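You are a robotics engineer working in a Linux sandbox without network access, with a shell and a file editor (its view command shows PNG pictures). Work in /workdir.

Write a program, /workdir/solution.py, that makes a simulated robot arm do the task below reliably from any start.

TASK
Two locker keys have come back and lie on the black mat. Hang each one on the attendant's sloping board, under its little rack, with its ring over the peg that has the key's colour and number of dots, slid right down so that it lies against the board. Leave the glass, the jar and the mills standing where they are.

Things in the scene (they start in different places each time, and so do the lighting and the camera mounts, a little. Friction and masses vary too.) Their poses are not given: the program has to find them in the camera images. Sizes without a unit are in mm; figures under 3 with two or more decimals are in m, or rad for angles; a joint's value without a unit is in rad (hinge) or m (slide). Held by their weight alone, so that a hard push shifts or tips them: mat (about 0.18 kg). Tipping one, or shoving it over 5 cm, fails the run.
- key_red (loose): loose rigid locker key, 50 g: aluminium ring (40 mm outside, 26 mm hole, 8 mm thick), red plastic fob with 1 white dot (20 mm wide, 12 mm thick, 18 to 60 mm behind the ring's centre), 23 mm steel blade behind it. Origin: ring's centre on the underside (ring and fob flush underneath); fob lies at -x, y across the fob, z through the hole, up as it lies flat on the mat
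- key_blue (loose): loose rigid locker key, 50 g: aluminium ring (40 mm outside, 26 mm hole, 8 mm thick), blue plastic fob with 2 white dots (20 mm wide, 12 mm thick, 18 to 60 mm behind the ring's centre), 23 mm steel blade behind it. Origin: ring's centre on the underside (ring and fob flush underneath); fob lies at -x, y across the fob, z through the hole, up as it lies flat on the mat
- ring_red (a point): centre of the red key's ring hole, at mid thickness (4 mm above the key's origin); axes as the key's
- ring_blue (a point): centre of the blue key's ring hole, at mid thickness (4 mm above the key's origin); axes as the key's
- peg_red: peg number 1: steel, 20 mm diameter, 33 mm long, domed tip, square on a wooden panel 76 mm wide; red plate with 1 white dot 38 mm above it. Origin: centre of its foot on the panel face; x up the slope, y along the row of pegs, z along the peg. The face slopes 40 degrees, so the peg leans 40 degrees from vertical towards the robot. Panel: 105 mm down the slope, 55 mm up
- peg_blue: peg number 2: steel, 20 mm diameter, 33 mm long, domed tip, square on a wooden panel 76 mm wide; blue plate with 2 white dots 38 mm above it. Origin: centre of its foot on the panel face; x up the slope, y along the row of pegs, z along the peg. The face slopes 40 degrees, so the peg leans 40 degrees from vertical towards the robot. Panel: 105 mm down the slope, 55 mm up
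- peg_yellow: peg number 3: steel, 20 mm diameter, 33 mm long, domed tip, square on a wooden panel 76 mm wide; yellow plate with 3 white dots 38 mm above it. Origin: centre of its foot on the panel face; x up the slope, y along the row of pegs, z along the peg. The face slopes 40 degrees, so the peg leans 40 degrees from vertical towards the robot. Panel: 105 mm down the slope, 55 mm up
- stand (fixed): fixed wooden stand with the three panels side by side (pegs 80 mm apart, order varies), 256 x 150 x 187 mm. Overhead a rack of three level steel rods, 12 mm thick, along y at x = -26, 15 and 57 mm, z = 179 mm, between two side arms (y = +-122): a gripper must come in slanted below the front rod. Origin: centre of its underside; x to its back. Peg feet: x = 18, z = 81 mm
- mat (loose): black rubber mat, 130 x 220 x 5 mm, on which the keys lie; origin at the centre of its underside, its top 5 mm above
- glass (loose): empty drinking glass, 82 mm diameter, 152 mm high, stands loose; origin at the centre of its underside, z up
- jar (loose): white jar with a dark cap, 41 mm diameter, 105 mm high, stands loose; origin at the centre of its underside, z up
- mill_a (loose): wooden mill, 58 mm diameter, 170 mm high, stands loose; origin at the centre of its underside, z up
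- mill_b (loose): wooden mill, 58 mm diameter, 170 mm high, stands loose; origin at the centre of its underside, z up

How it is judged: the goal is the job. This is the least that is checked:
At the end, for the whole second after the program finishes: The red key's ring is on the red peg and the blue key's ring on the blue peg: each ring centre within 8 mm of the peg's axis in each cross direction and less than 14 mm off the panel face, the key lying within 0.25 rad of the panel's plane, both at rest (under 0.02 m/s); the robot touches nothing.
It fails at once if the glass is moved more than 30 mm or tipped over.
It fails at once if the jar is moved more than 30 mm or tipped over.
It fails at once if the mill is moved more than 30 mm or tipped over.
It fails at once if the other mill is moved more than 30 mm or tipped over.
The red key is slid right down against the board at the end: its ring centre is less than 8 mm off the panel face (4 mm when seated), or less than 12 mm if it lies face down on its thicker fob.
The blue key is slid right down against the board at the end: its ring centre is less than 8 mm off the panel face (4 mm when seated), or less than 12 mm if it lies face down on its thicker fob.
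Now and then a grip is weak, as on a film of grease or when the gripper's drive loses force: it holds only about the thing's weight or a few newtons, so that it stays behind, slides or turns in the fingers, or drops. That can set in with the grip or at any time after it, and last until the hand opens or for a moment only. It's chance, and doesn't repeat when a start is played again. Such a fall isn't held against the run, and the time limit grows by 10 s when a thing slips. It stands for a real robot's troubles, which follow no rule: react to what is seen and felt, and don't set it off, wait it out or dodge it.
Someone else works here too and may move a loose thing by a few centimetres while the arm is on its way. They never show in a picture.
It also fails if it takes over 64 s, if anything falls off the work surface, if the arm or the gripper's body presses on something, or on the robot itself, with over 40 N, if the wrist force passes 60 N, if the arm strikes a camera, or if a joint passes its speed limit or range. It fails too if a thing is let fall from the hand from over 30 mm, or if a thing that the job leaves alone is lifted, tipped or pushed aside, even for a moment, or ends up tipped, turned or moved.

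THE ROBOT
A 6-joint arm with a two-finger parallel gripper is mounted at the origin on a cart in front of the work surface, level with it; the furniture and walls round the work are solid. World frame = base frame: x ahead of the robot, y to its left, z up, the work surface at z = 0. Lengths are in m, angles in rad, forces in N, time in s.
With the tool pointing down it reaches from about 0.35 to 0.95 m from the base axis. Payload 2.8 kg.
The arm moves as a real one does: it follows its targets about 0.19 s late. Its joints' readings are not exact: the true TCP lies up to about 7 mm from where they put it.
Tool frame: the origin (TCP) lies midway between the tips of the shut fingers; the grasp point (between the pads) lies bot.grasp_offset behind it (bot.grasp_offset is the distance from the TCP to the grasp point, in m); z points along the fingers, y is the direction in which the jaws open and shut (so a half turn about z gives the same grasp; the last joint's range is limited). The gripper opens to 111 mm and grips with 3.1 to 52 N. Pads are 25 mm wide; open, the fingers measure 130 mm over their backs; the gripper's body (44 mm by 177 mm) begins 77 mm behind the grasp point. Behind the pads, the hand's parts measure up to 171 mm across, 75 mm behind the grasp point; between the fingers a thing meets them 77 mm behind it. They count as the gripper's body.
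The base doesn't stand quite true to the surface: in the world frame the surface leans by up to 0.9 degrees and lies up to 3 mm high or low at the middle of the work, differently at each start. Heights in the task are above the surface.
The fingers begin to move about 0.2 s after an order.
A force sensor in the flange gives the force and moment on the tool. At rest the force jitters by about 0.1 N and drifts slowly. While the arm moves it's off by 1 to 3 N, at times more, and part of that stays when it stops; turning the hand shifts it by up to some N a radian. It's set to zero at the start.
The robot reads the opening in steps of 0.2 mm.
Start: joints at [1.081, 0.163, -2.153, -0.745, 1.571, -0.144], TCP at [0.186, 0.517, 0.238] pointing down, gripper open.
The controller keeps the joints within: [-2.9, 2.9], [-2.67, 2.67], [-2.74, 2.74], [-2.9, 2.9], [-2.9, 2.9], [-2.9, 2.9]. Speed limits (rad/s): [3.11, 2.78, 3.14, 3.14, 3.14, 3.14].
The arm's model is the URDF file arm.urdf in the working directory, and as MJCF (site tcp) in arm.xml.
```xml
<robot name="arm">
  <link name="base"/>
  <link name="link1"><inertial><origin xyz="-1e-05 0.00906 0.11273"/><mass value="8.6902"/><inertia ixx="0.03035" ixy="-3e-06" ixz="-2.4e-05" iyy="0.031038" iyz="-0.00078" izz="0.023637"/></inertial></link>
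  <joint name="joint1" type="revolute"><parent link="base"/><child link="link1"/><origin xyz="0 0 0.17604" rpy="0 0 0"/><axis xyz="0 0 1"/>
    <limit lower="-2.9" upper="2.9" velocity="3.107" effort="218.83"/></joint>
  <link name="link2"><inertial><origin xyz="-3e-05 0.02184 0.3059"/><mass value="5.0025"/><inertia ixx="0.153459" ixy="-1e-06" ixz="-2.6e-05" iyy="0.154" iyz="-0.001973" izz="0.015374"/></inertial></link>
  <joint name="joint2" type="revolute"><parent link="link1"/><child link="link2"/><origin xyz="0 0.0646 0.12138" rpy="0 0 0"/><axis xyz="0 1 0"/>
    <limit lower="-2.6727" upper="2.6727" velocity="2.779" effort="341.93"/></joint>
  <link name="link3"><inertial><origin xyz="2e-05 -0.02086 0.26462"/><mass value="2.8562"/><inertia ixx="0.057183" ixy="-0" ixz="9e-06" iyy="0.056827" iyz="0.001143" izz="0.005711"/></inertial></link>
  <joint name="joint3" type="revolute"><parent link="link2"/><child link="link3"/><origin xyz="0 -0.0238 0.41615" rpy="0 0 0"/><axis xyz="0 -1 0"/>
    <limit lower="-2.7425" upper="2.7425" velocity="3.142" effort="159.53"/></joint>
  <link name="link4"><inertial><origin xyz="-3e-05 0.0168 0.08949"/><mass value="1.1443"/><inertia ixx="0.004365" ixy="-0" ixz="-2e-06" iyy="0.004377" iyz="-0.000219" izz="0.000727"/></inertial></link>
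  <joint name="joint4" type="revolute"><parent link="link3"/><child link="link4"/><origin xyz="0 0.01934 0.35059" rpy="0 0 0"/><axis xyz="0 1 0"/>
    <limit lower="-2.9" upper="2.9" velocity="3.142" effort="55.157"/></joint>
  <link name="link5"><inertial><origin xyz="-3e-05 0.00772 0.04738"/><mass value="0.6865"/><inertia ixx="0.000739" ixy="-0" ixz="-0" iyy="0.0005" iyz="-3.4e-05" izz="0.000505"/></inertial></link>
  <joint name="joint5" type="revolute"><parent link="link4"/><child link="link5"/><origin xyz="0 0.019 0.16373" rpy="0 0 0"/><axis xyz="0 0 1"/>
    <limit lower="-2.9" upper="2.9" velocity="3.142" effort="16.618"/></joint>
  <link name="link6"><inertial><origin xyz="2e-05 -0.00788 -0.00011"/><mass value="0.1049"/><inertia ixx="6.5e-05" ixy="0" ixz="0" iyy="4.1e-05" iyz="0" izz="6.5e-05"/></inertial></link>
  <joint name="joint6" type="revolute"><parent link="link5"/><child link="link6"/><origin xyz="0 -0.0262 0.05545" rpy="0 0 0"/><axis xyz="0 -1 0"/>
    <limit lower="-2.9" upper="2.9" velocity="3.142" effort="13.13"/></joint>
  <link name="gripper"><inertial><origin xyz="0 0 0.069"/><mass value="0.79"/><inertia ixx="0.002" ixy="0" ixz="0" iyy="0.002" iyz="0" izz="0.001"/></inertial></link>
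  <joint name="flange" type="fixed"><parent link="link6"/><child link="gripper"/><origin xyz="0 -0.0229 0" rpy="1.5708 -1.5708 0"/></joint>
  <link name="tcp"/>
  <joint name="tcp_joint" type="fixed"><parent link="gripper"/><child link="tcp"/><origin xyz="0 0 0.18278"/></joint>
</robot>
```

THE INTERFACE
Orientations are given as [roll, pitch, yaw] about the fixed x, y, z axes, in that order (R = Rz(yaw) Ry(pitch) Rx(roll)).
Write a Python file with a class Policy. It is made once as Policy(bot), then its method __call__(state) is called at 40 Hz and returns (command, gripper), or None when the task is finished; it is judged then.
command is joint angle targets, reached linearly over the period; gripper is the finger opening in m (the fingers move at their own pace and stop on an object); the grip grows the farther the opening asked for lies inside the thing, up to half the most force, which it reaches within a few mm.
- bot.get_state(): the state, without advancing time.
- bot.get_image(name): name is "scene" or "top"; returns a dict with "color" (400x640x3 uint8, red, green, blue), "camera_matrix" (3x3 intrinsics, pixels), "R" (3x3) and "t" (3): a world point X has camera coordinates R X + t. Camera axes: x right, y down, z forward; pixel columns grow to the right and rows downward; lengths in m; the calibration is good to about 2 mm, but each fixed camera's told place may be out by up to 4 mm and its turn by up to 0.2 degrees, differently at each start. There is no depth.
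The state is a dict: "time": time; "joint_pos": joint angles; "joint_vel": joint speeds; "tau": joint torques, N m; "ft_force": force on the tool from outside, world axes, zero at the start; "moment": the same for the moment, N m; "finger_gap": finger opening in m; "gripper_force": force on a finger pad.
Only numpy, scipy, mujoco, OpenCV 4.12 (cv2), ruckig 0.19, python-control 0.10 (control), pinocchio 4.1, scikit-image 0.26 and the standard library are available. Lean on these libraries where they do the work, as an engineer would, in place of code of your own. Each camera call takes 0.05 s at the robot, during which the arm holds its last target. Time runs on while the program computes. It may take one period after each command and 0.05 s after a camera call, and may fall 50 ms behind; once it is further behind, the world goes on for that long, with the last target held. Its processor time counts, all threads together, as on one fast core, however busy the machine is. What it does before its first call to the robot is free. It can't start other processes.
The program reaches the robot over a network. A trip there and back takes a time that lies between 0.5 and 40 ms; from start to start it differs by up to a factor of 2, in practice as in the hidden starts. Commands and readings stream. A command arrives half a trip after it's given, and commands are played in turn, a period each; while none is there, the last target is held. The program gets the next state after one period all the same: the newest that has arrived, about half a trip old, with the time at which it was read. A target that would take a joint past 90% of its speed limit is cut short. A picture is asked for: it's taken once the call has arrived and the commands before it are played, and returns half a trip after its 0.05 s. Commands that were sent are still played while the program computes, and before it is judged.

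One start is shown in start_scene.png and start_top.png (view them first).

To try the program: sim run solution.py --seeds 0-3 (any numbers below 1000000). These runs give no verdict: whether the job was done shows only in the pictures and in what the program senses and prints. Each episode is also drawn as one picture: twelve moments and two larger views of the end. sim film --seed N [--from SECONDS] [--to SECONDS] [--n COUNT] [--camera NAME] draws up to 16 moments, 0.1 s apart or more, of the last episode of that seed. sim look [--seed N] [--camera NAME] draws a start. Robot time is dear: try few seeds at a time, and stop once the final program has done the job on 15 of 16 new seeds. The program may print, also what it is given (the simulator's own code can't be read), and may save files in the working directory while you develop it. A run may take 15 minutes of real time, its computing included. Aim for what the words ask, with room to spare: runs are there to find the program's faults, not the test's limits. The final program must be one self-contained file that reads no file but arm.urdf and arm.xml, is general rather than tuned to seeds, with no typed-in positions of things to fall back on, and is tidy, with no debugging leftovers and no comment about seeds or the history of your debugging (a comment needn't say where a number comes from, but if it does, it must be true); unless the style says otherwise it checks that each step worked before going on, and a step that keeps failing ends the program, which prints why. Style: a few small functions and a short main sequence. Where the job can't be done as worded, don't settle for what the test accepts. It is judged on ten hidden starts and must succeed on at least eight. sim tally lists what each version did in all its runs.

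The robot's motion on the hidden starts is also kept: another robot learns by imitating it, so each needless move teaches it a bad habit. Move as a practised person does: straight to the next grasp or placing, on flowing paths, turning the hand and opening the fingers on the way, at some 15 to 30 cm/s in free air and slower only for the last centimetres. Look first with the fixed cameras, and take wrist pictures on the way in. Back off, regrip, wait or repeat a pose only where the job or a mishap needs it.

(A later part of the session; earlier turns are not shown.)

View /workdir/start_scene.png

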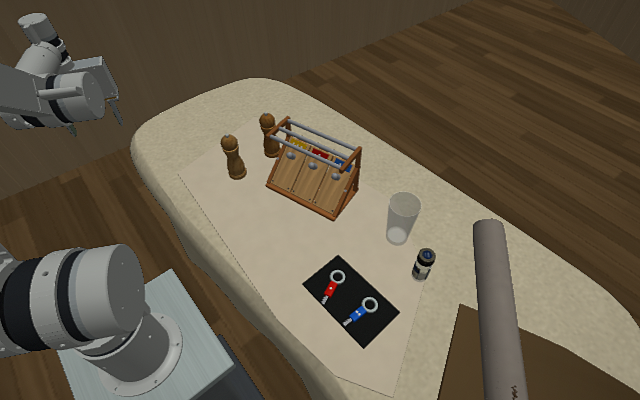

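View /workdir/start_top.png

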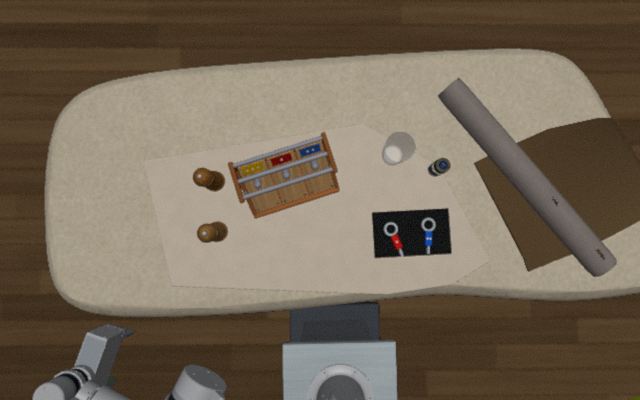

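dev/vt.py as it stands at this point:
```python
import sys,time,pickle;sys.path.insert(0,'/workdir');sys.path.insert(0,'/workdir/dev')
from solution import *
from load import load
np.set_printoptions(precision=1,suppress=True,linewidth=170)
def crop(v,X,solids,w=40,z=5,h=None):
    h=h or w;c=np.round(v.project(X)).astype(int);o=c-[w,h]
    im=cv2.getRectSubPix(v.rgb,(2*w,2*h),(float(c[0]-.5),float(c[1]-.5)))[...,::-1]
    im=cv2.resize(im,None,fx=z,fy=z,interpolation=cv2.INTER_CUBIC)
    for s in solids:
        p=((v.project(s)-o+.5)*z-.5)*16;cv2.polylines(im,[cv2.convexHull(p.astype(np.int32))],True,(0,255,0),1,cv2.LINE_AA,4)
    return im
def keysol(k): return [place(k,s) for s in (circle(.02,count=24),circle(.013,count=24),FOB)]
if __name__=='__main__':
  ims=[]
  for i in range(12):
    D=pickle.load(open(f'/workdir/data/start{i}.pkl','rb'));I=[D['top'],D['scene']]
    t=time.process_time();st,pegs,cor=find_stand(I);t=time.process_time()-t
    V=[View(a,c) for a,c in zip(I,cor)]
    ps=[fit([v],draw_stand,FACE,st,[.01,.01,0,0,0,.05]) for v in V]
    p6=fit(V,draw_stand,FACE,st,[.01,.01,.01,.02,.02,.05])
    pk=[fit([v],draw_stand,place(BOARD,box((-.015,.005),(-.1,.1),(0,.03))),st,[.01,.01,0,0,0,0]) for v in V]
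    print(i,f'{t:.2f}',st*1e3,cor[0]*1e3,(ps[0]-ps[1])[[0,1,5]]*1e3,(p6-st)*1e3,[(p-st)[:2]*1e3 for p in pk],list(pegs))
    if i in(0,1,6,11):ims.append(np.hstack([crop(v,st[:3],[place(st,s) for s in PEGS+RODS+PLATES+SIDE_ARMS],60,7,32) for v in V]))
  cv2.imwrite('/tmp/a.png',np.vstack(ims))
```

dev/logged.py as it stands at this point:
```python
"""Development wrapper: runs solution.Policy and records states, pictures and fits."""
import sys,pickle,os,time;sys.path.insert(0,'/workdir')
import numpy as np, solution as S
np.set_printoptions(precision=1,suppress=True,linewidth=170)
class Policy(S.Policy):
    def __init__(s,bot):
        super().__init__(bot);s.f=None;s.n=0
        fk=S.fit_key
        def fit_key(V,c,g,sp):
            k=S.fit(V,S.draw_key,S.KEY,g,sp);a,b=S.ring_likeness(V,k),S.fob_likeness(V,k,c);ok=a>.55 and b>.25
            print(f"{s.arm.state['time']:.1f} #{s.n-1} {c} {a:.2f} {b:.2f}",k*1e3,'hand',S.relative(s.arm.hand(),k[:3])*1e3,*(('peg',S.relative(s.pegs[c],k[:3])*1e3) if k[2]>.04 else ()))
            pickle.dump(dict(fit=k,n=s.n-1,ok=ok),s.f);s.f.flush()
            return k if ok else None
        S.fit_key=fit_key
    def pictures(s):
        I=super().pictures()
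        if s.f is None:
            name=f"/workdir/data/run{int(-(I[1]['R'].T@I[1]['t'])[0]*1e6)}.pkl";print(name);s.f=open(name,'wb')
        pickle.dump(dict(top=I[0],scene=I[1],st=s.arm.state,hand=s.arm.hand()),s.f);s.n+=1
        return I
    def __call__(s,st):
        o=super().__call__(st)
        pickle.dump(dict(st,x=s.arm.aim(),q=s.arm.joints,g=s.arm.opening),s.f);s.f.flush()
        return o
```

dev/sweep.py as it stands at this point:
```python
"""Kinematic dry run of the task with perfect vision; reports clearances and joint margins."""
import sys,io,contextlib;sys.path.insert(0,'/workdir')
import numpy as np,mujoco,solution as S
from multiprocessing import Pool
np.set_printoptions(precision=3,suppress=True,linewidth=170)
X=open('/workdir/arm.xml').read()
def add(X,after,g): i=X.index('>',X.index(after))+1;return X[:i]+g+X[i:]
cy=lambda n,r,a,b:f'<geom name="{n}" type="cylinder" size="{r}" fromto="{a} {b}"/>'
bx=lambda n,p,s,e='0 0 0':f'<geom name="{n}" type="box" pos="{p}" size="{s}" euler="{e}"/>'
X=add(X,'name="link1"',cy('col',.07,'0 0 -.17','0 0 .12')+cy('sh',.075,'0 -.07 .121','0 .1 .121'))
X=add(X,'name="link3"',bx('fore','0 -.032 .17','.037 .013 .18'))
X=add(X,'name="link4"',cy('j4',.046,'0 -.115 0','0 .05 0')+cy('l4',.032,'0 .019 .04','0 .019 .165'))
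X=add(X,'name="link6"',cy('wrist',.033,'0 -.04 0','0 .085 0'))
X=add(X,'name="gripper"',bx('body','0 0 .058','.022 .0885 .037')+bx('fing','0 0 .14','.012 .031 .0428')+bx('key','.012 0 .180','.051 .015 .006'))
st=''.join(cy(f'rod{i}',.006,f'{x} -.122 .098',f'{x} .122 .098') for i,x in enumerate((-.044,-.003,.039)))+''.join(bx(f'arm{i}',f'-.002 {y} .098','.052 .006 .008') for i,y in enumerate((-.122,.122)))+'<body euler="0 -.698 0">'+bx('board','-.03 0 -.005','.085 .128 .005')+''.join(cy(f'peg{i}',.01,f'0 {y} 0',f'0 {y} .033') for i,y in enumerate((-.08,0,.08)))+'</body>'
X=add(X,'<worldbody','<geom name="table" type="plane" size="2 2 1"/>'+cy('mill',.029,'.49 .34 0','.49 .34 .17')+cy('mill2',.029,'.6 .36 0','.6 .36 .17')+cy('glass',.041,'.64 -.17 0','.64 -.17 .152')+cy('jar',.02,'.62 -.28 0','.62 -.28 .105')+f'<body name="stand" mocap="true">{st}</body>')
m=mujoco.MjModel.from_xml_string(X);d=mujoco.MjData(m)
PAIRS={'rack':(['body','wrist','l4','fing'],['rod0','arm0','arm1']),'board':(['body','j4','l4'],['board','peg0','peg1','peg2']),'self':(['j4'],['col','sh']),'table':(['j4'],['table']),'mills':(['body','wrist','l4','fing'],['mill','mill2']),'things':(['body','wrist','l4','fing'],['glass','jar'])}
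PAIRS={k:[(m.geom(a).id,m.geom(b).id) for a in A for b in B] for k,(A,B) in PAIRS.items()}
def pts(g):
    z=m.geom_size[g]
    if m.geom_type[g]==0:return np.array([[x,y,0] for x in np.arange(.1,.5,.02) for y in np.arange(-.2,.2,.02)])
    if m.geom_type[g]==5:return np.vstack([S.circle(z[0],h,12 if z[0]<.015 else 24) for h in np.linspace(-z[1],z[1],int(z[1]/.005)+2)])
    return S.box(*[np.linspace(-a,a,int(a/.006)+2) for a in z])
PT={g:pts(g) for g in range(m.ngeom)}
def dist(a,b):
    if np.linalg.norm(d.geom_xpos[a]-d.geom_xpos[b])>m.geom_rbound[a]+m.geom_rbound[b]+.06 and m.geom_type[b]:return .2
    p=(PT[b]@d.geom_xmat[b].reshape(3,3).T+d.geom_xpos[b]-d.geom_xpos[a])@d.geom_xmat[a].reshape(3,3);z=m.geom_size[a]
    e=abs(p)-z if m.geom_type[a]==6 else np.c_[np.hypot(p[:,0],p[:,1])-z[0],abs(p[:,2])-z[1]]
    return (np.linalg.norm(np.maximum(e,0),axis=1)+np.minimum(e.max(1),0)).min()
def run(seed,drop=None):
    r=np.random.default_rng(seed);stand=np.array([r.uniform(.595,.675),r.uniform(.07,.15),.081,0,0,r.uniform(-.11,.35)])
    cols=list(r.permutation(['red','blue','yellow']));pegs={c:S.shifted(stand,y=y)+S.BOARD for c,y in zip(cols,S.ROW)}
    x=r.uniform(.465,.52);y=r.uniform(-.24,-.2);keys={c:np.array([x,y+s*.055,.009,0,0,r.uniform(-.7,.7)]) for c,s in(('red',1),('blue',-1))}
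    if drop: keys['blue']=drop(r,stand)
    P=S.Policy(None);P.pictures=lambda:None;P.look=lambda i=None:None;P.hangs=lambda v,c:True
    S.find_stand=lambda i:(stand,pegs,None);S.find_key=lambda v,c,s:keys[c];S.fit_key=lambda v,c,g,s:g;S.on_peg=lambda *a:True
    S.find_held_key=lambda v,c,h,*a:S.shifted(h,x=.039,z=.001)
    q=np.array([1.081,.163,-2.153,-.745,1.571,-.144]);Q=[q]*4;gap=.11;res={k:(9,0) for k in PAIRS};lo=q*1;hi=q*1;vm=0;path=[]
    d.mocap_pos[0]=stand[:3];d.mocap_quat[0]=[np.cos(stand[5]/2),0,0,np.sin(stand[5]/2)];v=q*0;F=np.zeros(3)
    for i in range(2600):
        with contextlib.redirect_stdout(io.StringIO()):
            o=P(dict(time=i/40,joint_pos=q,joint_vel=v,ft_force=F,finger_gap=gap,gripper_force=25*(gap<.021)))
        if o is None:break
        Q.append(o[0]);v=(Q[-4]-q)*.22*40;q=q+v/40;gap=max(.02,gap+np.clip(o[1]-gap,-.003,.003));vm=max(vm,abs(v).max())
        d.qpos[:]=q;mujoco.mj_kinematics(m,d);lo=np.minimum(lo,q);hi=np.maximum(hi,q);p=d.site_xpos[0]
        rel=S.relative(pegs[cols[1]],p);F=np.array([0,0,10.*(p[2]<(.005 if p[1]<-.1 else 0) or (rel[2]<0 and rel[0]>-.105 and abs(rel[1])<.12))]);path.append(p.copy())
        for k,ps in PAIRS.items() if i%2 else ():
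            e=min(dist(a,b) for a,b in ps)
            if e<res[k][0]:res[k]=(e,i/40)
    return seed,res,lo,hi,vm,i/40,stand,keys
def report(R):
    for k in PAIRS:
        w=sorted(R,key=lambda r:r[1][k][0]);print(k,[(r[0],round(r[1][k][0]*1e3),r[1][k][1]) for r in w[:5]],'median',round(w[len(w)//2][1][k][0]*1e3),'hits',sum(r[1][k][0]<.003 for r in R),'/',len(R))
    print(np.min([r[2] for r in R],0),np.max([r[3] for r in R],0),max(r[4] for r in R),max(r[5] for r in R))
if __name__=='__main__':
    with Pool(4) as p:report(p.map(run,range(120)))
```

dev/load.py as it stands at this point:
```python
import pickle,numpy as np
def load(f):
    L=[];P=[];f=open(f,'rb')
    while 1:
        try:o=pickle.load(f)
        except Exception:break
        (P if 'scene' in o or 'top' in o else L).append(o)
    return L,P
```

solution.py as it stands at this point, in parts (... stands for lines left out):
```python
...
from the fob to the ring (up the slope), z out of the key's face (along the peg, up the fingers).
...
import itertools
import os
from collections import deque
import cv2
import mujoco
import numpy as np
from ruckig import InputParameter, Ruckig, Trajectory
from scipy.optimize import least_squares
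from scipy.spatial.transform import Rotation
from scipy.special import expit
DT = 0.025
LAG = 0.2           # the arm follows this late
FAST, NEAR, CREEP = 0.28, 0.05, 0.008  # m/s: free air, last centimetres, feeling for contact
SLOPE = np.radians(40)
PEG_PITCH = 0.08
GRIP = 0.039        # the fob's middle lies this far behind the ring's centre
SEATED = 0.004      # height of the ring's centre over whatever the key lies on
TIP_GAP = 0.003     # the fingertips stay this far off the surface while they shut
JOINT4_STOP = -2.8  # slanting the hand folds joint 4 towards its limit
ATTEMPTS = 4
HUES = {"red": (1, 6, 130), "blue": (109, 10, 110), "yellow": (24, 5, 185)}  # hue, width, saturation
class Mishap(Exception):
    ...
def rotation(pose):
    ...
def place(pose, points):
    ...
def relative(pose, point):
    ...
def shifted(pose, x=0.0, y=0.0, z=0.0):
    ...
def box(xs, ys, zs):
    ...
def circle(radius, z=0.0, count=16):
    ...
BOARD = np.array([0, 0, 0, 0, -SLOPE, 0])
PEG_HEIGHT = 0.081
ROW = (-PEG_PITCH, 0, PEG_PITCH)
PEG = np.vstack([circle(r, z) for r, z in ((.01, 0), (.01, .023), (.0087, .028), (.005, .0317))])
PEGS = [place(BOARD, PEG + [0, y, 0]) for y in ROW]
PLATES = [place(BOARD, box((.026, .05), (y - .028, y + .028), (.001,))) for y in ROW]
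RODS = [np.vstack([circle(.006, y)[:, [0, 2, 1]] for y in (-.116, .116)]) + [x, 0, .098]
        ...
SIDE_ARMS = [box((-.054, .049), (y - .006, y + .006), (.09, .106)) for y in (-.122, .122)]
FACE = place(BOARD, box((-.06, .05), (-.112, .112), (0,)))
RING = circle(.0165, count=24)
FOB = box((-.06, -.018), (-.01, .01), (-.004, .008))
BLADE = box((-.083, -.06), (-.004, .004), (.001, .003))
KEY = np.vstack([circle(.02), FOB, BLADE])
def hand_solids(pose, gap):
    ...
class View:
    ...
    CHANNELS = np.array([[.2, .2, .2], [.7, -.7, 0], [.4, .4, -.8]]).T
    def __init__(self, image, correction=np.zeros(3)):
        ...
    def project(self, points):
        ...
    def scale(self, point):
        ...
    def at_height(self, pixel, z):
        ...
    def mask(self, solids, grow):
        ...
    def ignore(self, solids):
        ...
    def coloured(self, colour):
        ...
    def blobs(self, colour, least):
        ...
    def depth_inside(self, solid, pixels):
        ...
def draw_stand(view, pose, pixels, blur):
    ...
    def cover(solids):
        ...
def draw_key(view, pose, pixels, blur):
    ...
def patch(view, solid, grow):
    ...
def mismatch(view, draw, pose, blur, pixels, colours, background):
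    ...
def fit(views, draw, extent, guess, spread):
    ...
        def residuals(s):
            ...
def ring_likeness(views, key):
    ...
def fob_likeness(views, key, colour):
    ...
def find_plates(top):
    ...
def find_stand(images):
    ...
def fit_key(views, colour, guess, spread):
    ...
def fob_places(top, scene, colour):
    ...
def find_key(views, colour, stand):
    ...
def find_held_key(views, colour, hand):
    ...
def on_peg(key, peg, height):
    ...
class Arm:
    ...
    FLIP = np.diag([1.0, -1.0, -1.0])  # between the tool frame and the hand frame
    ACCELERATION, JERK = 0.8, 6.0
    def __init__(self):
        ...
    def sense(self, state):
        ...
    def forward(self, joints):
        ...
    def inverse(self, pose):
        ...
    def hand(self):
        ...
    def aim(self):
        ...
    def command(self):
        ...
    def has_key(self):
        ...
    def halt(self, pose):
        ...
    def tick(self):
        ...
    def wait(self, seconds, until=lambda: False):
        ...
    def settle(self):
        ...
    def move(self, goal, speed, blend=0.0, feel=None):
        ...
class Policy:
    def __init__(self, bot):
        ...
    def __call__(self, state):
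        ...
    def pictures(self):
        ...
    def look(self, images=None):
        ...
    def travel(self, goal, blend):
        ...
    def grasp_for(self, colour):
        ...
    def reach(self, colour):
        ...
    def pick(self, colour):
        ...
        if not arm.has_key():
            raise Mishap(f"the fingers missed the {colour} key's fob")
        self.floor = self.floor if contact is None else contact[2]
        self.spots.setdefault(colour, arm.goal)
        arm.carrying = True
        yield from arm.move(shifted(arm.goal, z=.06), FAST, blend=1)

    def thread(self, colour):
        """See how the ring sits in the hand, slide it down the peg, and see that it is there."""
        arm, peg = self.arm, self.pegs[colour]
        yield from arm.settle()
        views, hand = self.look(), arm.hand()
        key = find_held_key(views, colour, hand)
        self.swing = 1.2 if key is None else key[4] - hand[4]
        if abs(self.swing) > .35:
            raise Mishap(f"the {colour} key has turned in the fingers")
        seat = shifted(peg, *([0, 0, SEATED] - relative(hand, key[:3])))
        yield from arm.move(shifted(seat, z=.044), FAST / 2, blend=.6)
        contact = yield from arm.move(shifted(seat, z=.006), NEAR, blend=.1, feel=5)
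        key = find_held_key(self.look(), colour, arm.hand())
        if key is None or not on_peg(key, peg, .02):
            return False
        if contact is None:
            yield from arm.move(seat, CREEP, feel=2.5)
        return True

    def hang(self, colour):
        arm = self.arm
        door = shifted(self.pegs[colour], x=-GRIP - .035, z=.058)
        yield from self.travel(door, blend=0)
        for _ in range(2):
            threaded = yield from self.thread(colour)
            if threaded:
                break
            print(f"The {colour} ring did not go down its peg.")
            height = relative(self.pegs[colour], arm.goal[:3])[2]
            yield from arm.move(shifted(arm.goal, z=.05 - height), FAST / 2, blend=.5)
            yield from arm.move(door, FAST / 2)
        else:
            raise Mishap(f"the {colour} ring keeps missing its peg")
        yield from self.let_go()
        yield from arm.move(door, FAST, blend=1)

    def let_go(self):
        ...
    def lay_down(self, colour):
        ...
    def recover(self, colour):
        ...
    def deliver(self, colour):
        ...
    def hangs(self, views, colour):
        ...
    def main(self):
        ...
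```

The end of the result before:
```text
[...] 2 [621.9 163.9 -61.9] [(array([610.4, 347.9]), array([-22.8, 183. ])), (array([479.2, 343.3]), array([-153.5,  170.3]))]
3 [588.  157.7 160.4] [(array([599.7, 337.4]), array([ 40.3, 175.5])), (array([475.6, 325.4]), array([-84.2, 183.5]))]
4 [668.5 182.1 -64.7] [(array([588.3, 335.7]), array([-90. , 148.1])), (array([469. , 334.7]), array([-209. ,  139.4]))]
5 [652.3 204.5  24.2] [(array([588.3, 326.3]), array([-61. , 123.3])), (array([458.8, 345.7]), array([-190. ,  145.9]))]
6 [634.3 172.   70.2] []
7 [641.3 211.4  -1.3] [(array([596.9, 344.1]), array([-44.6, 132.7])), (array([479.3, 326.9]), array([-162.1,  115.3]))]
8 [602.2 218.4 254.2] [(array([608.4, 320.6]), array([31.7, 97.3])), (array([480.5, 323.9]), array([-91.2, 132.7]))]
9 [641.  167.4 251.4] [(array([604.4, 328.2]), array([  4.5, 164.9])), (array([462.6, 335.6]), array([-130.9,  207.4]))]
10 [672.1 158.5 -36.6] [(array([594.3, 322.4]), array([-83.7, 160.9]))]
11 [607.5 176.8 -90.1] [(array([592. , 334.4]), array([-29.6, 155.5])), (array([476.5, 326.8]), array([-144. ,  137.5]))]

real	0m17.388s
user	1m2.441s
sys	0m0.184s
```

```bash
cd /workdir/dev; cat > mills.py <<'E'
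from vt import *
import glob
MILL=[np.vstack([circle(.029,0),circle(.029,.03),circle(.018,.09)]),np.vstack([circle(.024,.115),circle(.024,.145),circle(.012,.163)])]
def dm(v,p,px,b): return expit(np.max([v.depth_inside(place(p,s),px) for s in MILL],0)/b)[:,None]
GL=np.vstack([circle(.03,0),circle(.041,.152)])
def dg(v,p,px,b): return expit(v.depth_inside(place(p,GL),px)/b)[:,None]
ims=[];out=[]
for i in range(12):
    D=pickle.load(open(f'/workdir/data/start{i}.pkl','rb'));st,pegs,cor=find_stand([D['top'],D['scene']]);v=View(D['top'],cor[0]);v2=View(D['scene'],cor[1])
    o=[fit([v],dm,np.vstack(MILL),np.array([x,.335,0,0,0,0]),[.03,.03,0,0,0,0]) for x in(.475,.6)]
    g=fit([v,v2],dg,GL,np.array([.68,-.16,0,0,0,0]),[.03,.03,0,0,0,0])
    left=shifted(st,y=.08);print(i,left[[0,1,5]]*1e3,*[f'{a[:2]*1e3} {relative(left,a[:3])[:2]*1e3}' for a in o],g[:2]*1e3,relative(shifted(st,y=-.08),g[:3])[:2]*1e3)
    out.append((st,o[0],o[1],g))
    if i in(5,7,8):ims.append(np.hstack([crop(w,np.array([.58,.1,.1]),[place(a,s) for a in o for s in MILL]+[place(g,GL)],130,3,65) for w in(v,v2)]))
cv2.imwrite('/tmp/a.png',np.vstack(ims));pickle.dump(out,open('layouts.pkl','wb'))
E
python mills.py
```

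View /tmp/a.png

```text
0 [653.9 160.5 -99.4] [488.5 348.3] [-183.1  170.4] [608.8 343.2] [-62.9 177.3] [ 676.9 -164.1] [  55.1 -160.7]
1 [608.5 220.1 325. ] [467.4 339.5] [-95.6 158.2] [602.4 337.9] [ 31.8 113.6] [ 670.5 -169.2] [ -65.6 -228.7]
2 [621.9 163.9 -61.9] [481.6 352.1] [-151.6  179.2] [609.2 346.8] [-23.9 181.8] [ 660.3 -147.3] [  57.6 -148.2]
3 [588.  157.7 160.4] [474.  339.8] [-83.5 197.9] [605.  350.8] [ 47.6 187.9] [ 664.  -174.6] [  22.  -180.2]
4 [668.5 182.1 -64.7] [467.1 345.7] [-211.6  150.2] [589.1 347.8] [-89.9 160.2] [ 668.8 -154.1] [  22.  -175.4]
5 [652.3 204.5  24.2] [458.1 357.3] [-190.5  157.4] [592.  337.9] [-57.1 134.8] [ 674.2 -176.3] [  12.6 -221.2]
6 [634.3 172.   70.2] [482.6 349.4] [-138.9  187.6] [591.3 360.3] [-29.7 190.9] [ 676.2 -163.6] [  18.2 -177.7]
7 [641.3 211.4  -1.3] [477.6 339.4] [-163.9  127.7] [601.4 355. ] [-40.1 143.6] [ 668.7 -168.7] [  27.8 -220.1]
8 [602.2 218.4 254.2] [480.9 335.6] [-87.9 143.9] [615. 328.] [ 40.  102.8] [ 674.2 -171.2] [ -28.2 -235.3]
9 [641.  167.4 251.4] [460.4 346.3] [-130.4  218.2] [611.9 333.5] [ 13.2 168.2] [ 667.8 -154.8] [ -54.2 -158.7]
10 [672.1 158.5 -36.6] [468.4 359.6] [-210.9  193.5] [597.7 337. ] [-80.8 175.7] [ 662.  -165.5] [   1.8 -164.2]
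11 [607.5 176.8 -90.1] [476.9 337.3] [-144.5  148. ] [589.7 339.7] [-32.3 160.6] [ 662.5 -167. ] [  85.8 -177.5]
```

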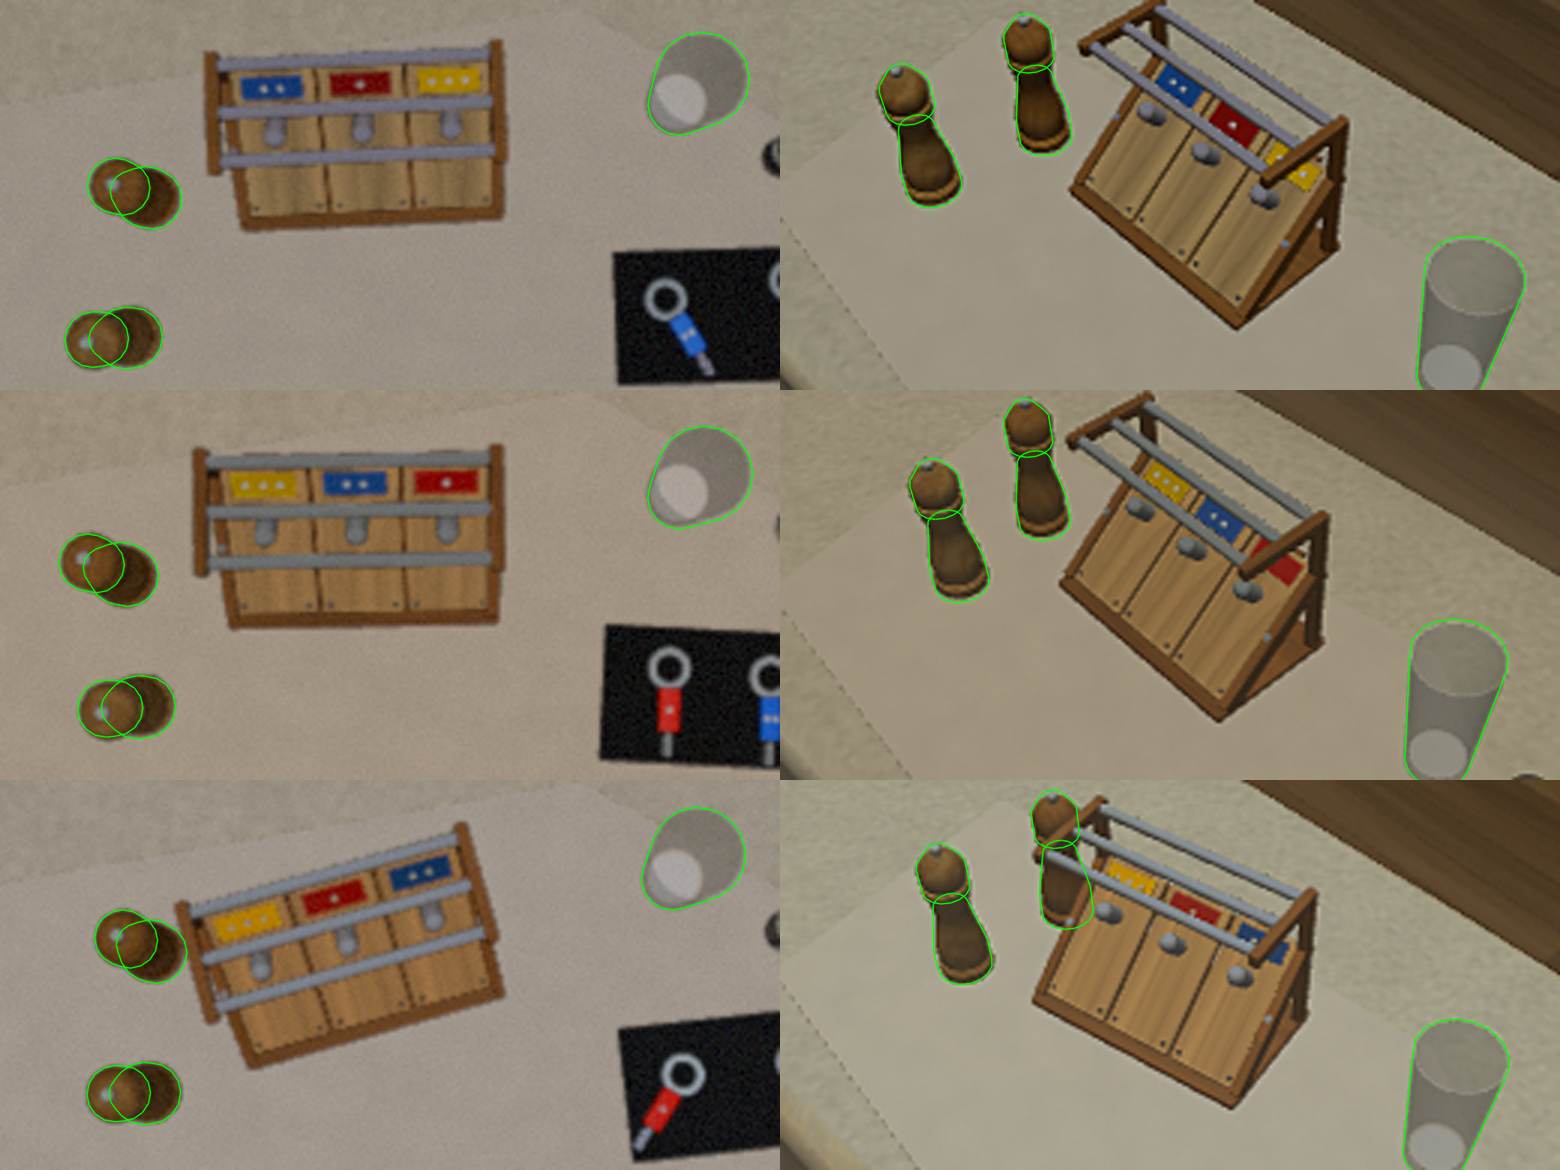

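```bash
cd /workdir; python - <<'E'
s=open('/workdir/solution.py').read()
s=s.replace('''    def thread(self, colour):''','''    def seat_for(self, colour):
        """The key's pose on its peg. Far left it comes in askew, keeping the hand off the mills."""
        seat = shifted(self.pegs[colour], z=SEATED)
        seat[5] += np.clip(np.arctan2(seat[1], seat[0]) - seat[5] - .1, 0, .2)
        return seat

    def thread(self, colour):''')
s=s.replace('''        seat = shifted(peg, *([0, 0, SEATED] - relative(hand, key[:3])))
        yield from arm.move(shifted(seat, z=.044), FAST / 2, blend=.6)
        contact = yield from arm.move(shifted(seat, z=.006), NEAR, blend=.1, feel=5)''','''        seat = shifted(self.seat_for(colour), *-relative(hand, key[:3]))
        axis = np.r_[rotation(peg)[:, 2], 0, 0, 0]
        yield from arm.move(seat + .044 * axis, FAST / 2, blend=.6)
        contact = yield from arm.move(seat + .006 * axis, NEAR, blend=.1, feel=5)''')
s=s.replace("door = shifted(self.pegs[colour], x=-GRIP - .035, z=.058)","door = shifted(self.seat_for(colour), x=-GRIP - .035, z=.054)")
open('/workdir/solution.py','w').write(s)
s=open('dev/sweep.py').read()
s=s.replace("cy('mill',.029,'.49 .34 0','.49 .34 .17')+cy('mill2',.029,'.6 .36 0','.6 .36 .17')+cy('glass',.041,'.64 -.17 0','.64 -.17 .152')","cy('mill',.027,'.475 .332 0','.475 .332 .17')+cy('mill2',.027,'.588 .332 0','.588 .332 .17')+cy('glass',.041,'.655 -.147 0','.655 -.147 .152')")
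s=s.replace("    S.find_held_key=lambda v,c,h,*a:S.shifted(h,x=.039,z=.001)\n",'''    vis=[]
    def held(v,c,h,*a):
        k=S.shifted(h,x=.039,z=.001);sol=S.hand_solids(h,.02)+[S.place(stand,x) for x in S.RODS+S.SIDE_ARMS+S.PEGS]+[EL@d.xmat[3].reshape(3,3).T+d.xpos[3]]
        vis.append([np.mean(np.max([w.depth_inside(x,w.project(S.place(k,S.RING))) for x in sol],0)<-1) for w in CAMS]);return k
    S.find_held_key=held
''').replace("def run(seed","import pickle\nD=pickle.load(open('/workdir/data/start7.pkl','rb'));CAMS=[S.View(D[n]) for n in('top','scene')];EL=np.vstack([S.circle(.06,-.043),S.circle(.06,.125)])[:,[0,2,1]]\ndef run(seed").replace("stand,keys\n","stand,keys,vis\n")
s=s.replace("if __name__","    V=np.array([r[8][:4] for r in R if len(r[8])>3]).reshape(-1,2,2);print('visible door/seat x top/scene',np.percentile(V,[0,5,50],axis=0).reshape(3,4))\nif __name__")
open('dev/sweep.py','w').write(s)
E
cd dev; OMP_NUM_THREADS=1 python sweep.py; cd ..; sim run dev/logged.py --seeds 11,1,5,8
```

```text
rack [(105, 23, 20.475), (98, 24, 20.475), (1, 26, 10.925), (82, 26, 10.825), (66, 26, 10.775)] median 33 hits 0 / 120
board [(82, 47, 10.525), (104, 47, 10.675), (66, 47, 10.475), (98, 47, 10.675), (80, 47, 10.625)] median 55 hits 0 / 120
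self [(34, 48, 11.925), (3, 48, 11.875), (113, 50, 11.925), (112, 50, 15.925), (29, 52, 16.375)] median 81 hits 0 / 120
table [(104, 49, 10.675), (80, 49, 10.625), (60, 49, 19.675), (82, 49, 10.525), (43, 49, 19.525)] median 49 hits 0 / 120
mills [(105, 5, 8.825), (98, 7, 9.425), (12, 9, 8.725), (63, 10, 8.975), (82, 13, 10.025)] median 63 hits 0 / 120
things [(56, -2, 10.425), (79, -2, 19.575), (10, 11, 19.925), (117, 20, 10.325), (101, 25, 19.125)] median 79 hits 2 / 120
[-0.773 -0.154 -2.689 -2.833  1.481 -1.429] [ 1.081  1.301 -2.015 -0.745  1.998  0.269] 2.1210354200473116 21.45
visible door/seat x top/scene [[1.    0.792 0.375 0.   ]
 [1.    0.792 0.375 0.083]
 [1.    1.    0.458 0.292]]
seed 11: ran (25.06 s, 0.78 s of it while the program computed)
  peaks (forces smoothed over 0.04 s; joint_speed as a share of its limit): {'wrist_N': 20.61, 'joint_speed': 0.75}
  printed:
    /workdir/data/run120427.pkl
    0.1 #0 red 0.90 0.69 [ 506.9 -174.7   12.5    0.     0.    66.2] hand [-541.8 -536.2 -226.1]
    0.1 #0 red 0.00 0.68 [  431.9  -182.1    12.5     0.      0.  -3013.3] hand [-574.1 -468.2 -226.2]
    0.1 #0 blue 0.00 0.67 [ 430.  -235.7   12.6    0.     0.  2530.1] hand [-625.1 -484.6 -226.1]
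    0.1 #0 blue 0.92 0.68 [ 493.  -278.5   13.3    0.     0.  -581.9] hand [-644.1 -558.3 -225.5]
    4.1 #1 red 0.86 0.69 [ 507.8 -175.    12.5    0.     0.    73.8] hand [ 41.8  -1.6 -27.2]
    9.5 #2 red 0.90 0.52 [ 530.7   16.1  108.1    0.1 -584.9  -71.2] hand [43.1 -4.8  6.8] peg [-30.1  -7.   60.6]
    11.0 #3 red 0.79 0.57 [ 583.6   18.4   92.1    0.3 -739.   -70.1] hand [43.1 -4.8  9.9] peg [-0.2  0.1 14.6]
    14.9 #4 blue 0.62 0.67 [ 493.5 -281.6   13.3    0.     0.  -615.8] hand [ 44.1  -4.3 -23.8]
    19.6 #5 blue 0.93 0.51 [ 541.8  162.8  109.9   -0.1 -652.4  108.1] hand [41.1 -6.1  7.1] peg [-30.6 -19.8  63.4]
    21.2 #6 blue 0.75 0.58 [ 597.   179.7   90.7    0.  -780.1  110.4] hand [39.9 -4.1  9.7] peg [-2.   1.9 14.4]
    23.7 #7 red 0.77 0.58 [ 589.1   18.2   83.     0.  -740.7  -49.8] hand [  46.3 -156.9  -34.1] peg [-1.8  0.4  4.2]
    23.7 #7 blue 0.78 0.56 [ 604.   177.3   81.7    0.  -717.3   81.6] hand [ 70.2  -0.4 -56. ] peg [-2.3  0.2  2.8]
    Both keys hang on their pegs.
seed 1: ran (25.5 s, 0.89 s of it while the program computed)
  peaks (forces smoothed over 0.04 s; joint_speed as a share of its limit): {'wrist_N': 20.89, 'joint_speed': 0.4}
  printed:
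    /workdir/data/run164144.pkl
    0.1 #0 red 0.91 0.75 [ 479.6 -180.2   11.9    0.     0.   266.5] hand [-556.1 -512.4 -226.7]
    0.1 #0 red 0.00 0.74 [  407.5  -202.7    12.2     0.      0.  -2810.2] hand [-601.8 -452.2 -226.5]
    0.1 #0 blue 0.92 0.69 [ 476.1 -301.2   11.6    0.     0.   616.7] hand [-671.2 -550.1 -227.2]
    0.1 #0 blue 0.05 0.69 [  411.6  -344.9    11.9     0.      0.  -2563.8] hand [-734.1 -504.3 -227. ]
    4.1 #1 red 0.91 0.73 [ 480.5 -180.    11.9    0.     0.   274.8] hand [ 41.7  -2.2 -26.9]
    9.4 #2 red 0.94 0.55 [ 548.7  195.6  106.2    0.3 -625.6  323.6] hand [40.5 -3.1  2.4] peg [-33.2  -4.2  60.8]
    10.9 #3 red 0.82 0.58 [ 600.8  218.3   89.5    0.1 -693.6  325. ] hand [40.3 -2.4  2.4] peg [-0.6  0.7 11.6]
    15.3 #4 blue 0.91 0.70 [ 475.9 -301.3   11.6    0.     0.   618.4] hand [ 38.2  -3.7 -24.3]
    19.8 #5 blue 0.95 0.51 [ 599.    45.   105.6   -0.2 -675.5  324.3] hand [39.6 -2.   1.8] peg [-34.   -2.9  60.6]
    21.3 #6 blue 0.83 0.63 [ 651.4   65.7   90.4    0.4 -702.1  325. ] hand [39.3 -2.2  3.1] peg [-0.7 -0.1 12.8]
    24.0 #7 red 0.44 0.24 [ 606.   222.7   58.7    0.  -671.4  307.6] hand [ 57.2 163.4 -74.4] peg [-15.6   3.2 -16.1]
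    24.0 #7 blue 0.83 0.61 [ 654.9   67.9   82.     0.  -731.4  310.3] hand [ 69.8   1.1 -54.6] peg [-2.9  0.9  3.8]
    Not hanging properly: red
    24.0 #7 red 0.38 0.11 [  528.7   225.6     0.9     0.      0.  -3101.1] hand [-35.3 190.8 -72. ]
    24.0 #7 red 0.28 0.33 [616.1 212.    9.6   0.    0.   14.6] hand [  30.3  150.  -115.8]
    Stopped: the red key is not in sight
seed 5: ran (73.51 s, 3.59 s of it while the program computed)
  peaks (forces smoothed over 0.04 s; joint_speed as a share of its limit): {'wrist_N': 27.22, 'joint_speed': 0.39}
  printed:
    /workdir/data/run142241.pkl
    0.1 #0 red 0.85 0.76 [ 502.1 -277.9    3.3    0.     0.   260.4] hand [-640.4 -566.7 -235.5]
    0.1 #0 red 0.00 0.77 [  426.8  -299.2     2.2     0.      0.  -2856.2] hand [-686.  -503.1 -236.6]
    0.1 #0 blue 0.90 0.74 [ 485.8 -157.5    5.8    0.     0.   528.4] hand [-532.7 -510.5 -232.8]
    0.1 #0 blue 0.00 0.73 [  421.3  -196.9     5.1     0.      0.  -2577.1] hand [-591.6 -463.2 -233.5]
    4.1 #1 blue 0.84 0.71 [ 485.5 -157.4    5.8    0.     0.   547. ] hand [ 40.3  -2.6 -26.7]
    9.3 #2 blue 0.92 0.57 [ 592.8  187.3  100.7    0.  -605.   203.8] hand [39.  -4.1 -3.5] peg [-33.2 -15.7  53.6]
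    10.9 #3 blue 0.58 0.39 [ 638.   203.   117.    -0.1 -758.6  206.5] hand [51.8 -5.4 21.9] peg [12.1 -1.1 36.8]
    The blue ring did not go down its peg.
    12.5 #4 blue 0.90 0.59 [ 593.4  189.4  100.9   -0.1 -579.8  204.9] hand [39.1 -3.3 -4.2] peg [-32.6 -13.7  53.3]
    14.0 #5 blue 0.62 0.33 [ 636.9  201.3  120.3   -0.9 -745.3  207.9] hand [52.9 -7.  24.7] peg [13.4 -2.8 40. ]
    The blue ring did not go down its peg.
    Trying again: the blue ring keeps missing its peg.
    19.3 #6 blue 0.02 0.15 [ 638.5 -260.9  120.6 -829.  -941.4  866.2] hand [ 119.3 -165.5   77.6] peg [   6.2 -464.9   46.4]
    19.3 #6 blue 0.15 0.15 [  606.   -301.4    62.8   787.9   746.6 -2209.8] hand [  70.9 -184.1   19.9] peg [ -56.5 -504.6   23.7]
    19.3 #6 blue 0.04 0.07 [ 664.5 -286.1   22.8    0.     0.    -1.9] hand [ 129.1 -200.4  -20.1]
    19.3 #6 blue 0.03 0.05 [  592.6  -254.3     2.9     0.      0.  -3849.5] hand [  83.  -136.7  -40.1]
    19.3 #6 blue 0.87 0.65 [ 484.5 -157.5    7.9    0.     0.   547.3] hand [ 38.5   1.3 -35.2]
    19.3 #6 blue 0.00 0.64 [  422.3  -195.1     0.5     0.      0.  -2591.7] hand [-34.2   0.2 -42.6]
    21.3 #7 blue 0.85 0.67 [ 484.5 -157.5    7.9    0.     0.   550. ] hand [ 40.8  -3.7 -24.4]
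    26.8 #8 blue 0.89 0.50 [ 589.7  186.6  105.1    0.3 -647.9  203.9] hand [39.4 -4.3  2. ] peg [-32.8 -16.4  59.1]
    28.4 #9 blue 0.58 0.34 [ 637.9  203.2  116.7   -0.3 -842.   206.4] hand [51.8 -5.3 27.3] peg [11.8 -1.  36.6]
    The blue ring did not go down its peg.
    30.0 #10 blue 0.91 0.51 [ 590.5  188.4  105.4   -0.2 -685.5  204.9] hand [39.6 -3.6  1.3] peg [-32.  -14.6  58.7]
    31.5 #11 blue 0.67 0.16 [638.9 200.2 124.8  -1.1 -50.7 207.8] hand [57.6 -8.7 32.3] peg [17.8 -4.  42.2]
    31.5 #11 blue 0.63 0.48 [ 646.9  209.    62.    -1.1 -258.5  207.8] hand [ 24.6  -1.6 -22. ] peg [-16.3   4.7 -11.1]
    The blue ring did not go down its peg.
    Trying again: the blue ring keeps missing its peg.
    36.8 #12 blue 0.04 0.14 [  640.   -280.    126.2    17.1 -1007.5  -200.3] hand [ 111.1 -182.6   83.3] peg [  10.6 -484.    50.1]
    36.8 #12 blue 0.19 0.15 [  603.4  -282.8    53.3   217.2  1089.3 -2835.2] hand [  78.1 -166.7   10.4] peg [ -64.3 -485.9   17.8]
    36.8 #12 blue 0.03 0.03 [ 658.1 -262.6   29.9    0.     0.   426. ] hand [ 135.5 -176.8  -13. ]
    36.8 #12 blue 0.03 0.05 [  592.2  -253.5     5.1     0.      0.  -3888. ] hand [  83.2 -135.8  -37.8]
    36.8 #12 blue 0.86 0.69 [ 484.6 -158.1    7.9    0.     0.   538.6] hand [ 38.2   0.8 -35.2]
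    36.8 #12 blue 0.00 0.65 [  422.3  -194.9     0.3     0.      0.  -2599.7] hand [-34.1   0.3 -42.8]
    38.9 #13 blue 0.84 0.71 [ 484.6 -158.2    7.9    0.     0.   540.4] hand [ 40.1  -4.4 -24.2]
    44.4 #14 blue 0.89 0.53 [ 589.7  186.   105.6   -0.2 -639.7  203.8] hand [39.6 -4.7  2.4] peg [-32.5 -16.9  59.4]
    45.9 #15 blue 0.61 0.41 [ 638.3  203.4  115.7   -0.1 -850.8  206.5] hand [51.9 -5.7 26.7] peg [11.6 -0.8 35.6]
    The blue ring did not go down its peg.
    47.5 #16 blue 0.92 0.55 [ 590.5  188.5  105.6   -0.1 -672.4  204.9] hand [39.8 -3.6  1.4] peg [-31.8 -14.5  58.8]
    49.1 #17 blue 0.62 0.33 [ 637.4  201.6  118.4   -0.9 -829.1  207.9] hand [52.7 -7.  28.4] peg [12.5 -2.6 38.3]
    The blue ring did not go down its peg.
    Trying again: the blue ring keeps missing its peg.
    54.3 #18 blue 0.01 0.14 [ 638.9 -257.   118.  -823.9 -839.   947.2] hand [ 121.7 -162.2   75. ] peg [   4.9 -461.    44.1]
    54.3 #18 blue 0.13 0.14 [  607.3  -301.8    62.8   799.1   751.7 -2165.1] hand [  71.8 -185.1   19.8] peg [ -55.6 -505.1   22.9]
    54.3 #18 blue 0.05 0.08 [ 670.  -299.6  -13.6    0.     0.     9.4] hand [ 127.2 -214.8  -56.6]
    54.3 #18 blue 0.03 0.05 [  591.4  -254.7     5.2     0.      0.  -3855.3] hand [  81.9 -136.4  -37.8]
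    54.3 #18 blue 0.88 0.67 [ 484.8 -158.1    7.6    0.     0.   535.6] hand [ 38.4   0.7 -35.5]
    54.3 #18 blue 0.00 0.66 [  422.3  -194.9     0.7     0.      0.  -2603.5] hand [-34.1   0.4 -42.4]
    56.2 #19 blue 0.87 0.69 [ 484.8 -158.1    7.6    0.     0.   538.3] hand [ 40.5  -4.3 -24.2]
    61.6 #20 blue 0.92 0.52 [ 594.3  187.8   98.4    0.4 -566.4  203.6] hand [38.7 -4.  -6.2] peg [-33.6 -15.3  50.9]
    63.2 #21 blue 0.61 0.35 [ 638.2  202.8  117.1   -0.2 -718.9  206.3] hand [51.6 -5.3 19.3] peg [12.3 -1.3 36.8]
    The blue ring did not go down its peg.
    64.8 #22 blue 0.89 0.57 [ 594.8  189.6   98.8   -0.1 -526.4  204.9] hand [38.8 -3.3 -6.6] peg [-32.9 -13.4  50.8]
    66.3 #23 blue 0.65 0.18 [638.7 200.5 123.3  -1.1   8.5 208. ] hand [55.8 -8.1 23.5] peg [16.7 -3.7 41.2]
    66.3 #23 blue 0.60 0.50 [ 646.6  208.5   66.3   -1.1 -214.1  208. ] hand [ 26.3  -1.8 -26.2] peg [-13.7   4.2  -7.6]
    The blue ring did not go down its peg.
    Trying again: the blue ring keeps missing its peg.
    71.7 #24 blue 0.02 0.14 [ 639.1 -261.9  120.8 -769.6 -951.6  803.8] hand [ 118.9 -166.9   77.9] peg [   6.8 -465.9   46.3]
    71.7 #24 blue 0.14 0.13 [  606.4  -301.3    62.5   806.6   752.4 -2199.8] hand [  70.8 -184.5   19.6] peg [ -56.4 -504.5   23.3]
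    71.7 #24 blue 0.05 0.07 [ 670.  -300.   -13.3    0.     0.     4.9] hand [ 126.5 -215.5  -56.2]
    71.7 #24 blue 0.03 0.04 [  592.9  -253.      4.3     0.      0.  -3899.7] hand [  83.7 -136.   -38.7]
    71.7 #24 blue 0.87 0.69 [ 484.7 -157.1    8.     0.     0.   546. ] hand [ 38.6   1.4 -35.1]
    71.7 #24 blue 0.00 0.63 [  422.7  -194.4     1.1     0.      0.  -2593.3] hand [-33.8   0.4 -42. ]
    Stopped: the blue key could not be hung in 4 attempts
seed 8: ran (22.87 s, 1.68 s of it while the program computed)
  peaks (forces smoothed over 0.04 s; joint_speed as a share of its limit): {'wrist_N': 0.96, 'joint_speed': 0.37}
  printed:
    /workdir/data/run126267.pkl
    0.1 #0 red 0.09 0.72 [ 420.4 -128.1   14.     0.     0.  2523.4] hand [-527.2 -439.  -224.6]
    0.1 #0 red 0.94 0.72 [ 484.4 -172.7   13.3    0.     0.  -599.3] hand [-547.5 -514.3 -225.3]
    0.1 #0 blue 0.93 0.66 [ 494.3 -282.1   13.1    0.     0.   242.7] hand [-647.  -560.8 -225.7]
    0.1 #0 blue 0.04 0.67 [  421.   -302.2    14.1     0.      0.  -2850.2] hand [-690.8 -498.7 -224.7]
    4.0 #1 red 0.00 0.00 [ 475.7 -169.3   13.3    0.     0.  -483.4] hand [ 33.5  -1.8 -26.6]
    The red key has been moved.
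    Trying again: the red key is not in sight.
    5.0 #2 red 0.10 0.08 [ 463.7 -127.4    3.3    0.     0.   156.6] hand [ -4.7  25.6 -68.2]
    5.0 #2 red 0.07 0.07 [  386.8  -140.7     2.9     0.      0.  -2955.4] hand [-60.7 -28.8 -68.5]
    6.9 #3 red 0.09 0.74 [ 418.9 -129.    15.3    0.     0.  2563.4] hand [  -0.7 -128.3 -204.1]
    6.9 #3 red 0.94 0.73 [ 484.2 -172.6   13.3    0.     0.  -600. ] hand [  64.7 -171.9 -206.1]
    8.8 #4 red 0.84 0.00 [ 484.9 -173.    13.3    0.     0.  -597.6] hand [ 45.2  -0.7 -23.2]
    The red key has been moved.
    Trying again: the red key is not in sight.
    9.8 #5 red 0.10 0.08 [ 463.8 -127.4    3.2    0.     0.   153.5] hand [ -4.8  25.6 -68.4]
    9.8 #5 red 0.09 0.08 [  386.8  -140.5     2.7     0.      0.  -2957. ] hand [-60.9 -28.6 -68.9]
    11.8 #6 red 0.09 0.74 [ 418.8 -129.1   15.5    0.     0.  2566.8] hand [  -0.8 -128.5 -204. ]
    11.8 #6 red 0.94 0.73 [ 484.3 -172.6   13.2    0.     0.  -599.5] hand [  64.7 -171.9 -206.1]
    13.7 #7 red 0.84 0.00 [ 485.  -173.    13.2    0.     0.  -597. ] hand [ 45.2  -0.7 -23.2]
    The red key has been moved.
    Trying again: the red key is not in sight.
    14.7 #8 red 0.03 0.08 [ 463.6 -126.9    3.1    0.     0.   165.6] hand [ -5.1  25.9 -68.4]
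    14.7 #8 red 0.09 0.08 [  386.8  -140.7     2.8     0.      0.  -2952.4] hand [-60.8 -28.8 -68.7]
    16.6 #9 red 0.16 0.74 [ 419.1 -128.9   15.3    0.     0.  2558.2] hand [  -0.5 -128.2 -204.2]
    16.6 #9 red 0.94 0.73 [ 484.3 -172.6   13.3    0.     0.  -599.2] hand [  64.7 -171.9 -206.1]
    18.5 #10 red 0.84 0.00 [ 485.  -172.9   13.3    0.     0.  -596.7] hand [ 45.2  -0.6 -23.2]
    The red key has been moved.
    Trying again: the red key is not in sight.
    19.5 #11 red 0.06 0.08 [ 463.7 -127.3    3.3    0.     0.   156.5] hand [ -4.8  25.6 -68.2]
    19.5 #11 red 0.09 0.08 [  386.8  -140.6     2.8     0.      0.  -2955.1] hand [-60.8 -28.7 -68.7]
    21.4 #12 red 0.14 0.74 [ 419.2 -128.7   15.4    0.     0.  2553.7] hand [  -0.4 -128.1 -204.1]
    21.4 #12 red 0.94 0.72 [ 484.2 -172.6   13.2    0.     0.  -599.7] hand [  64.7 -171.9 -206.2]
    Stopped: the red key could not be hung in 4 attempts
seed 1 drawn, picture: /workdir/pics/film_20_1.png
seed 5 drawn, picture: /workdir/pics/film_20_5.png
seed 8 drawn, picture: /workdir/pics/film_20_8.png
seed 11 drawn, picture: /workdir/pics/film_20_11.png
4 run
```

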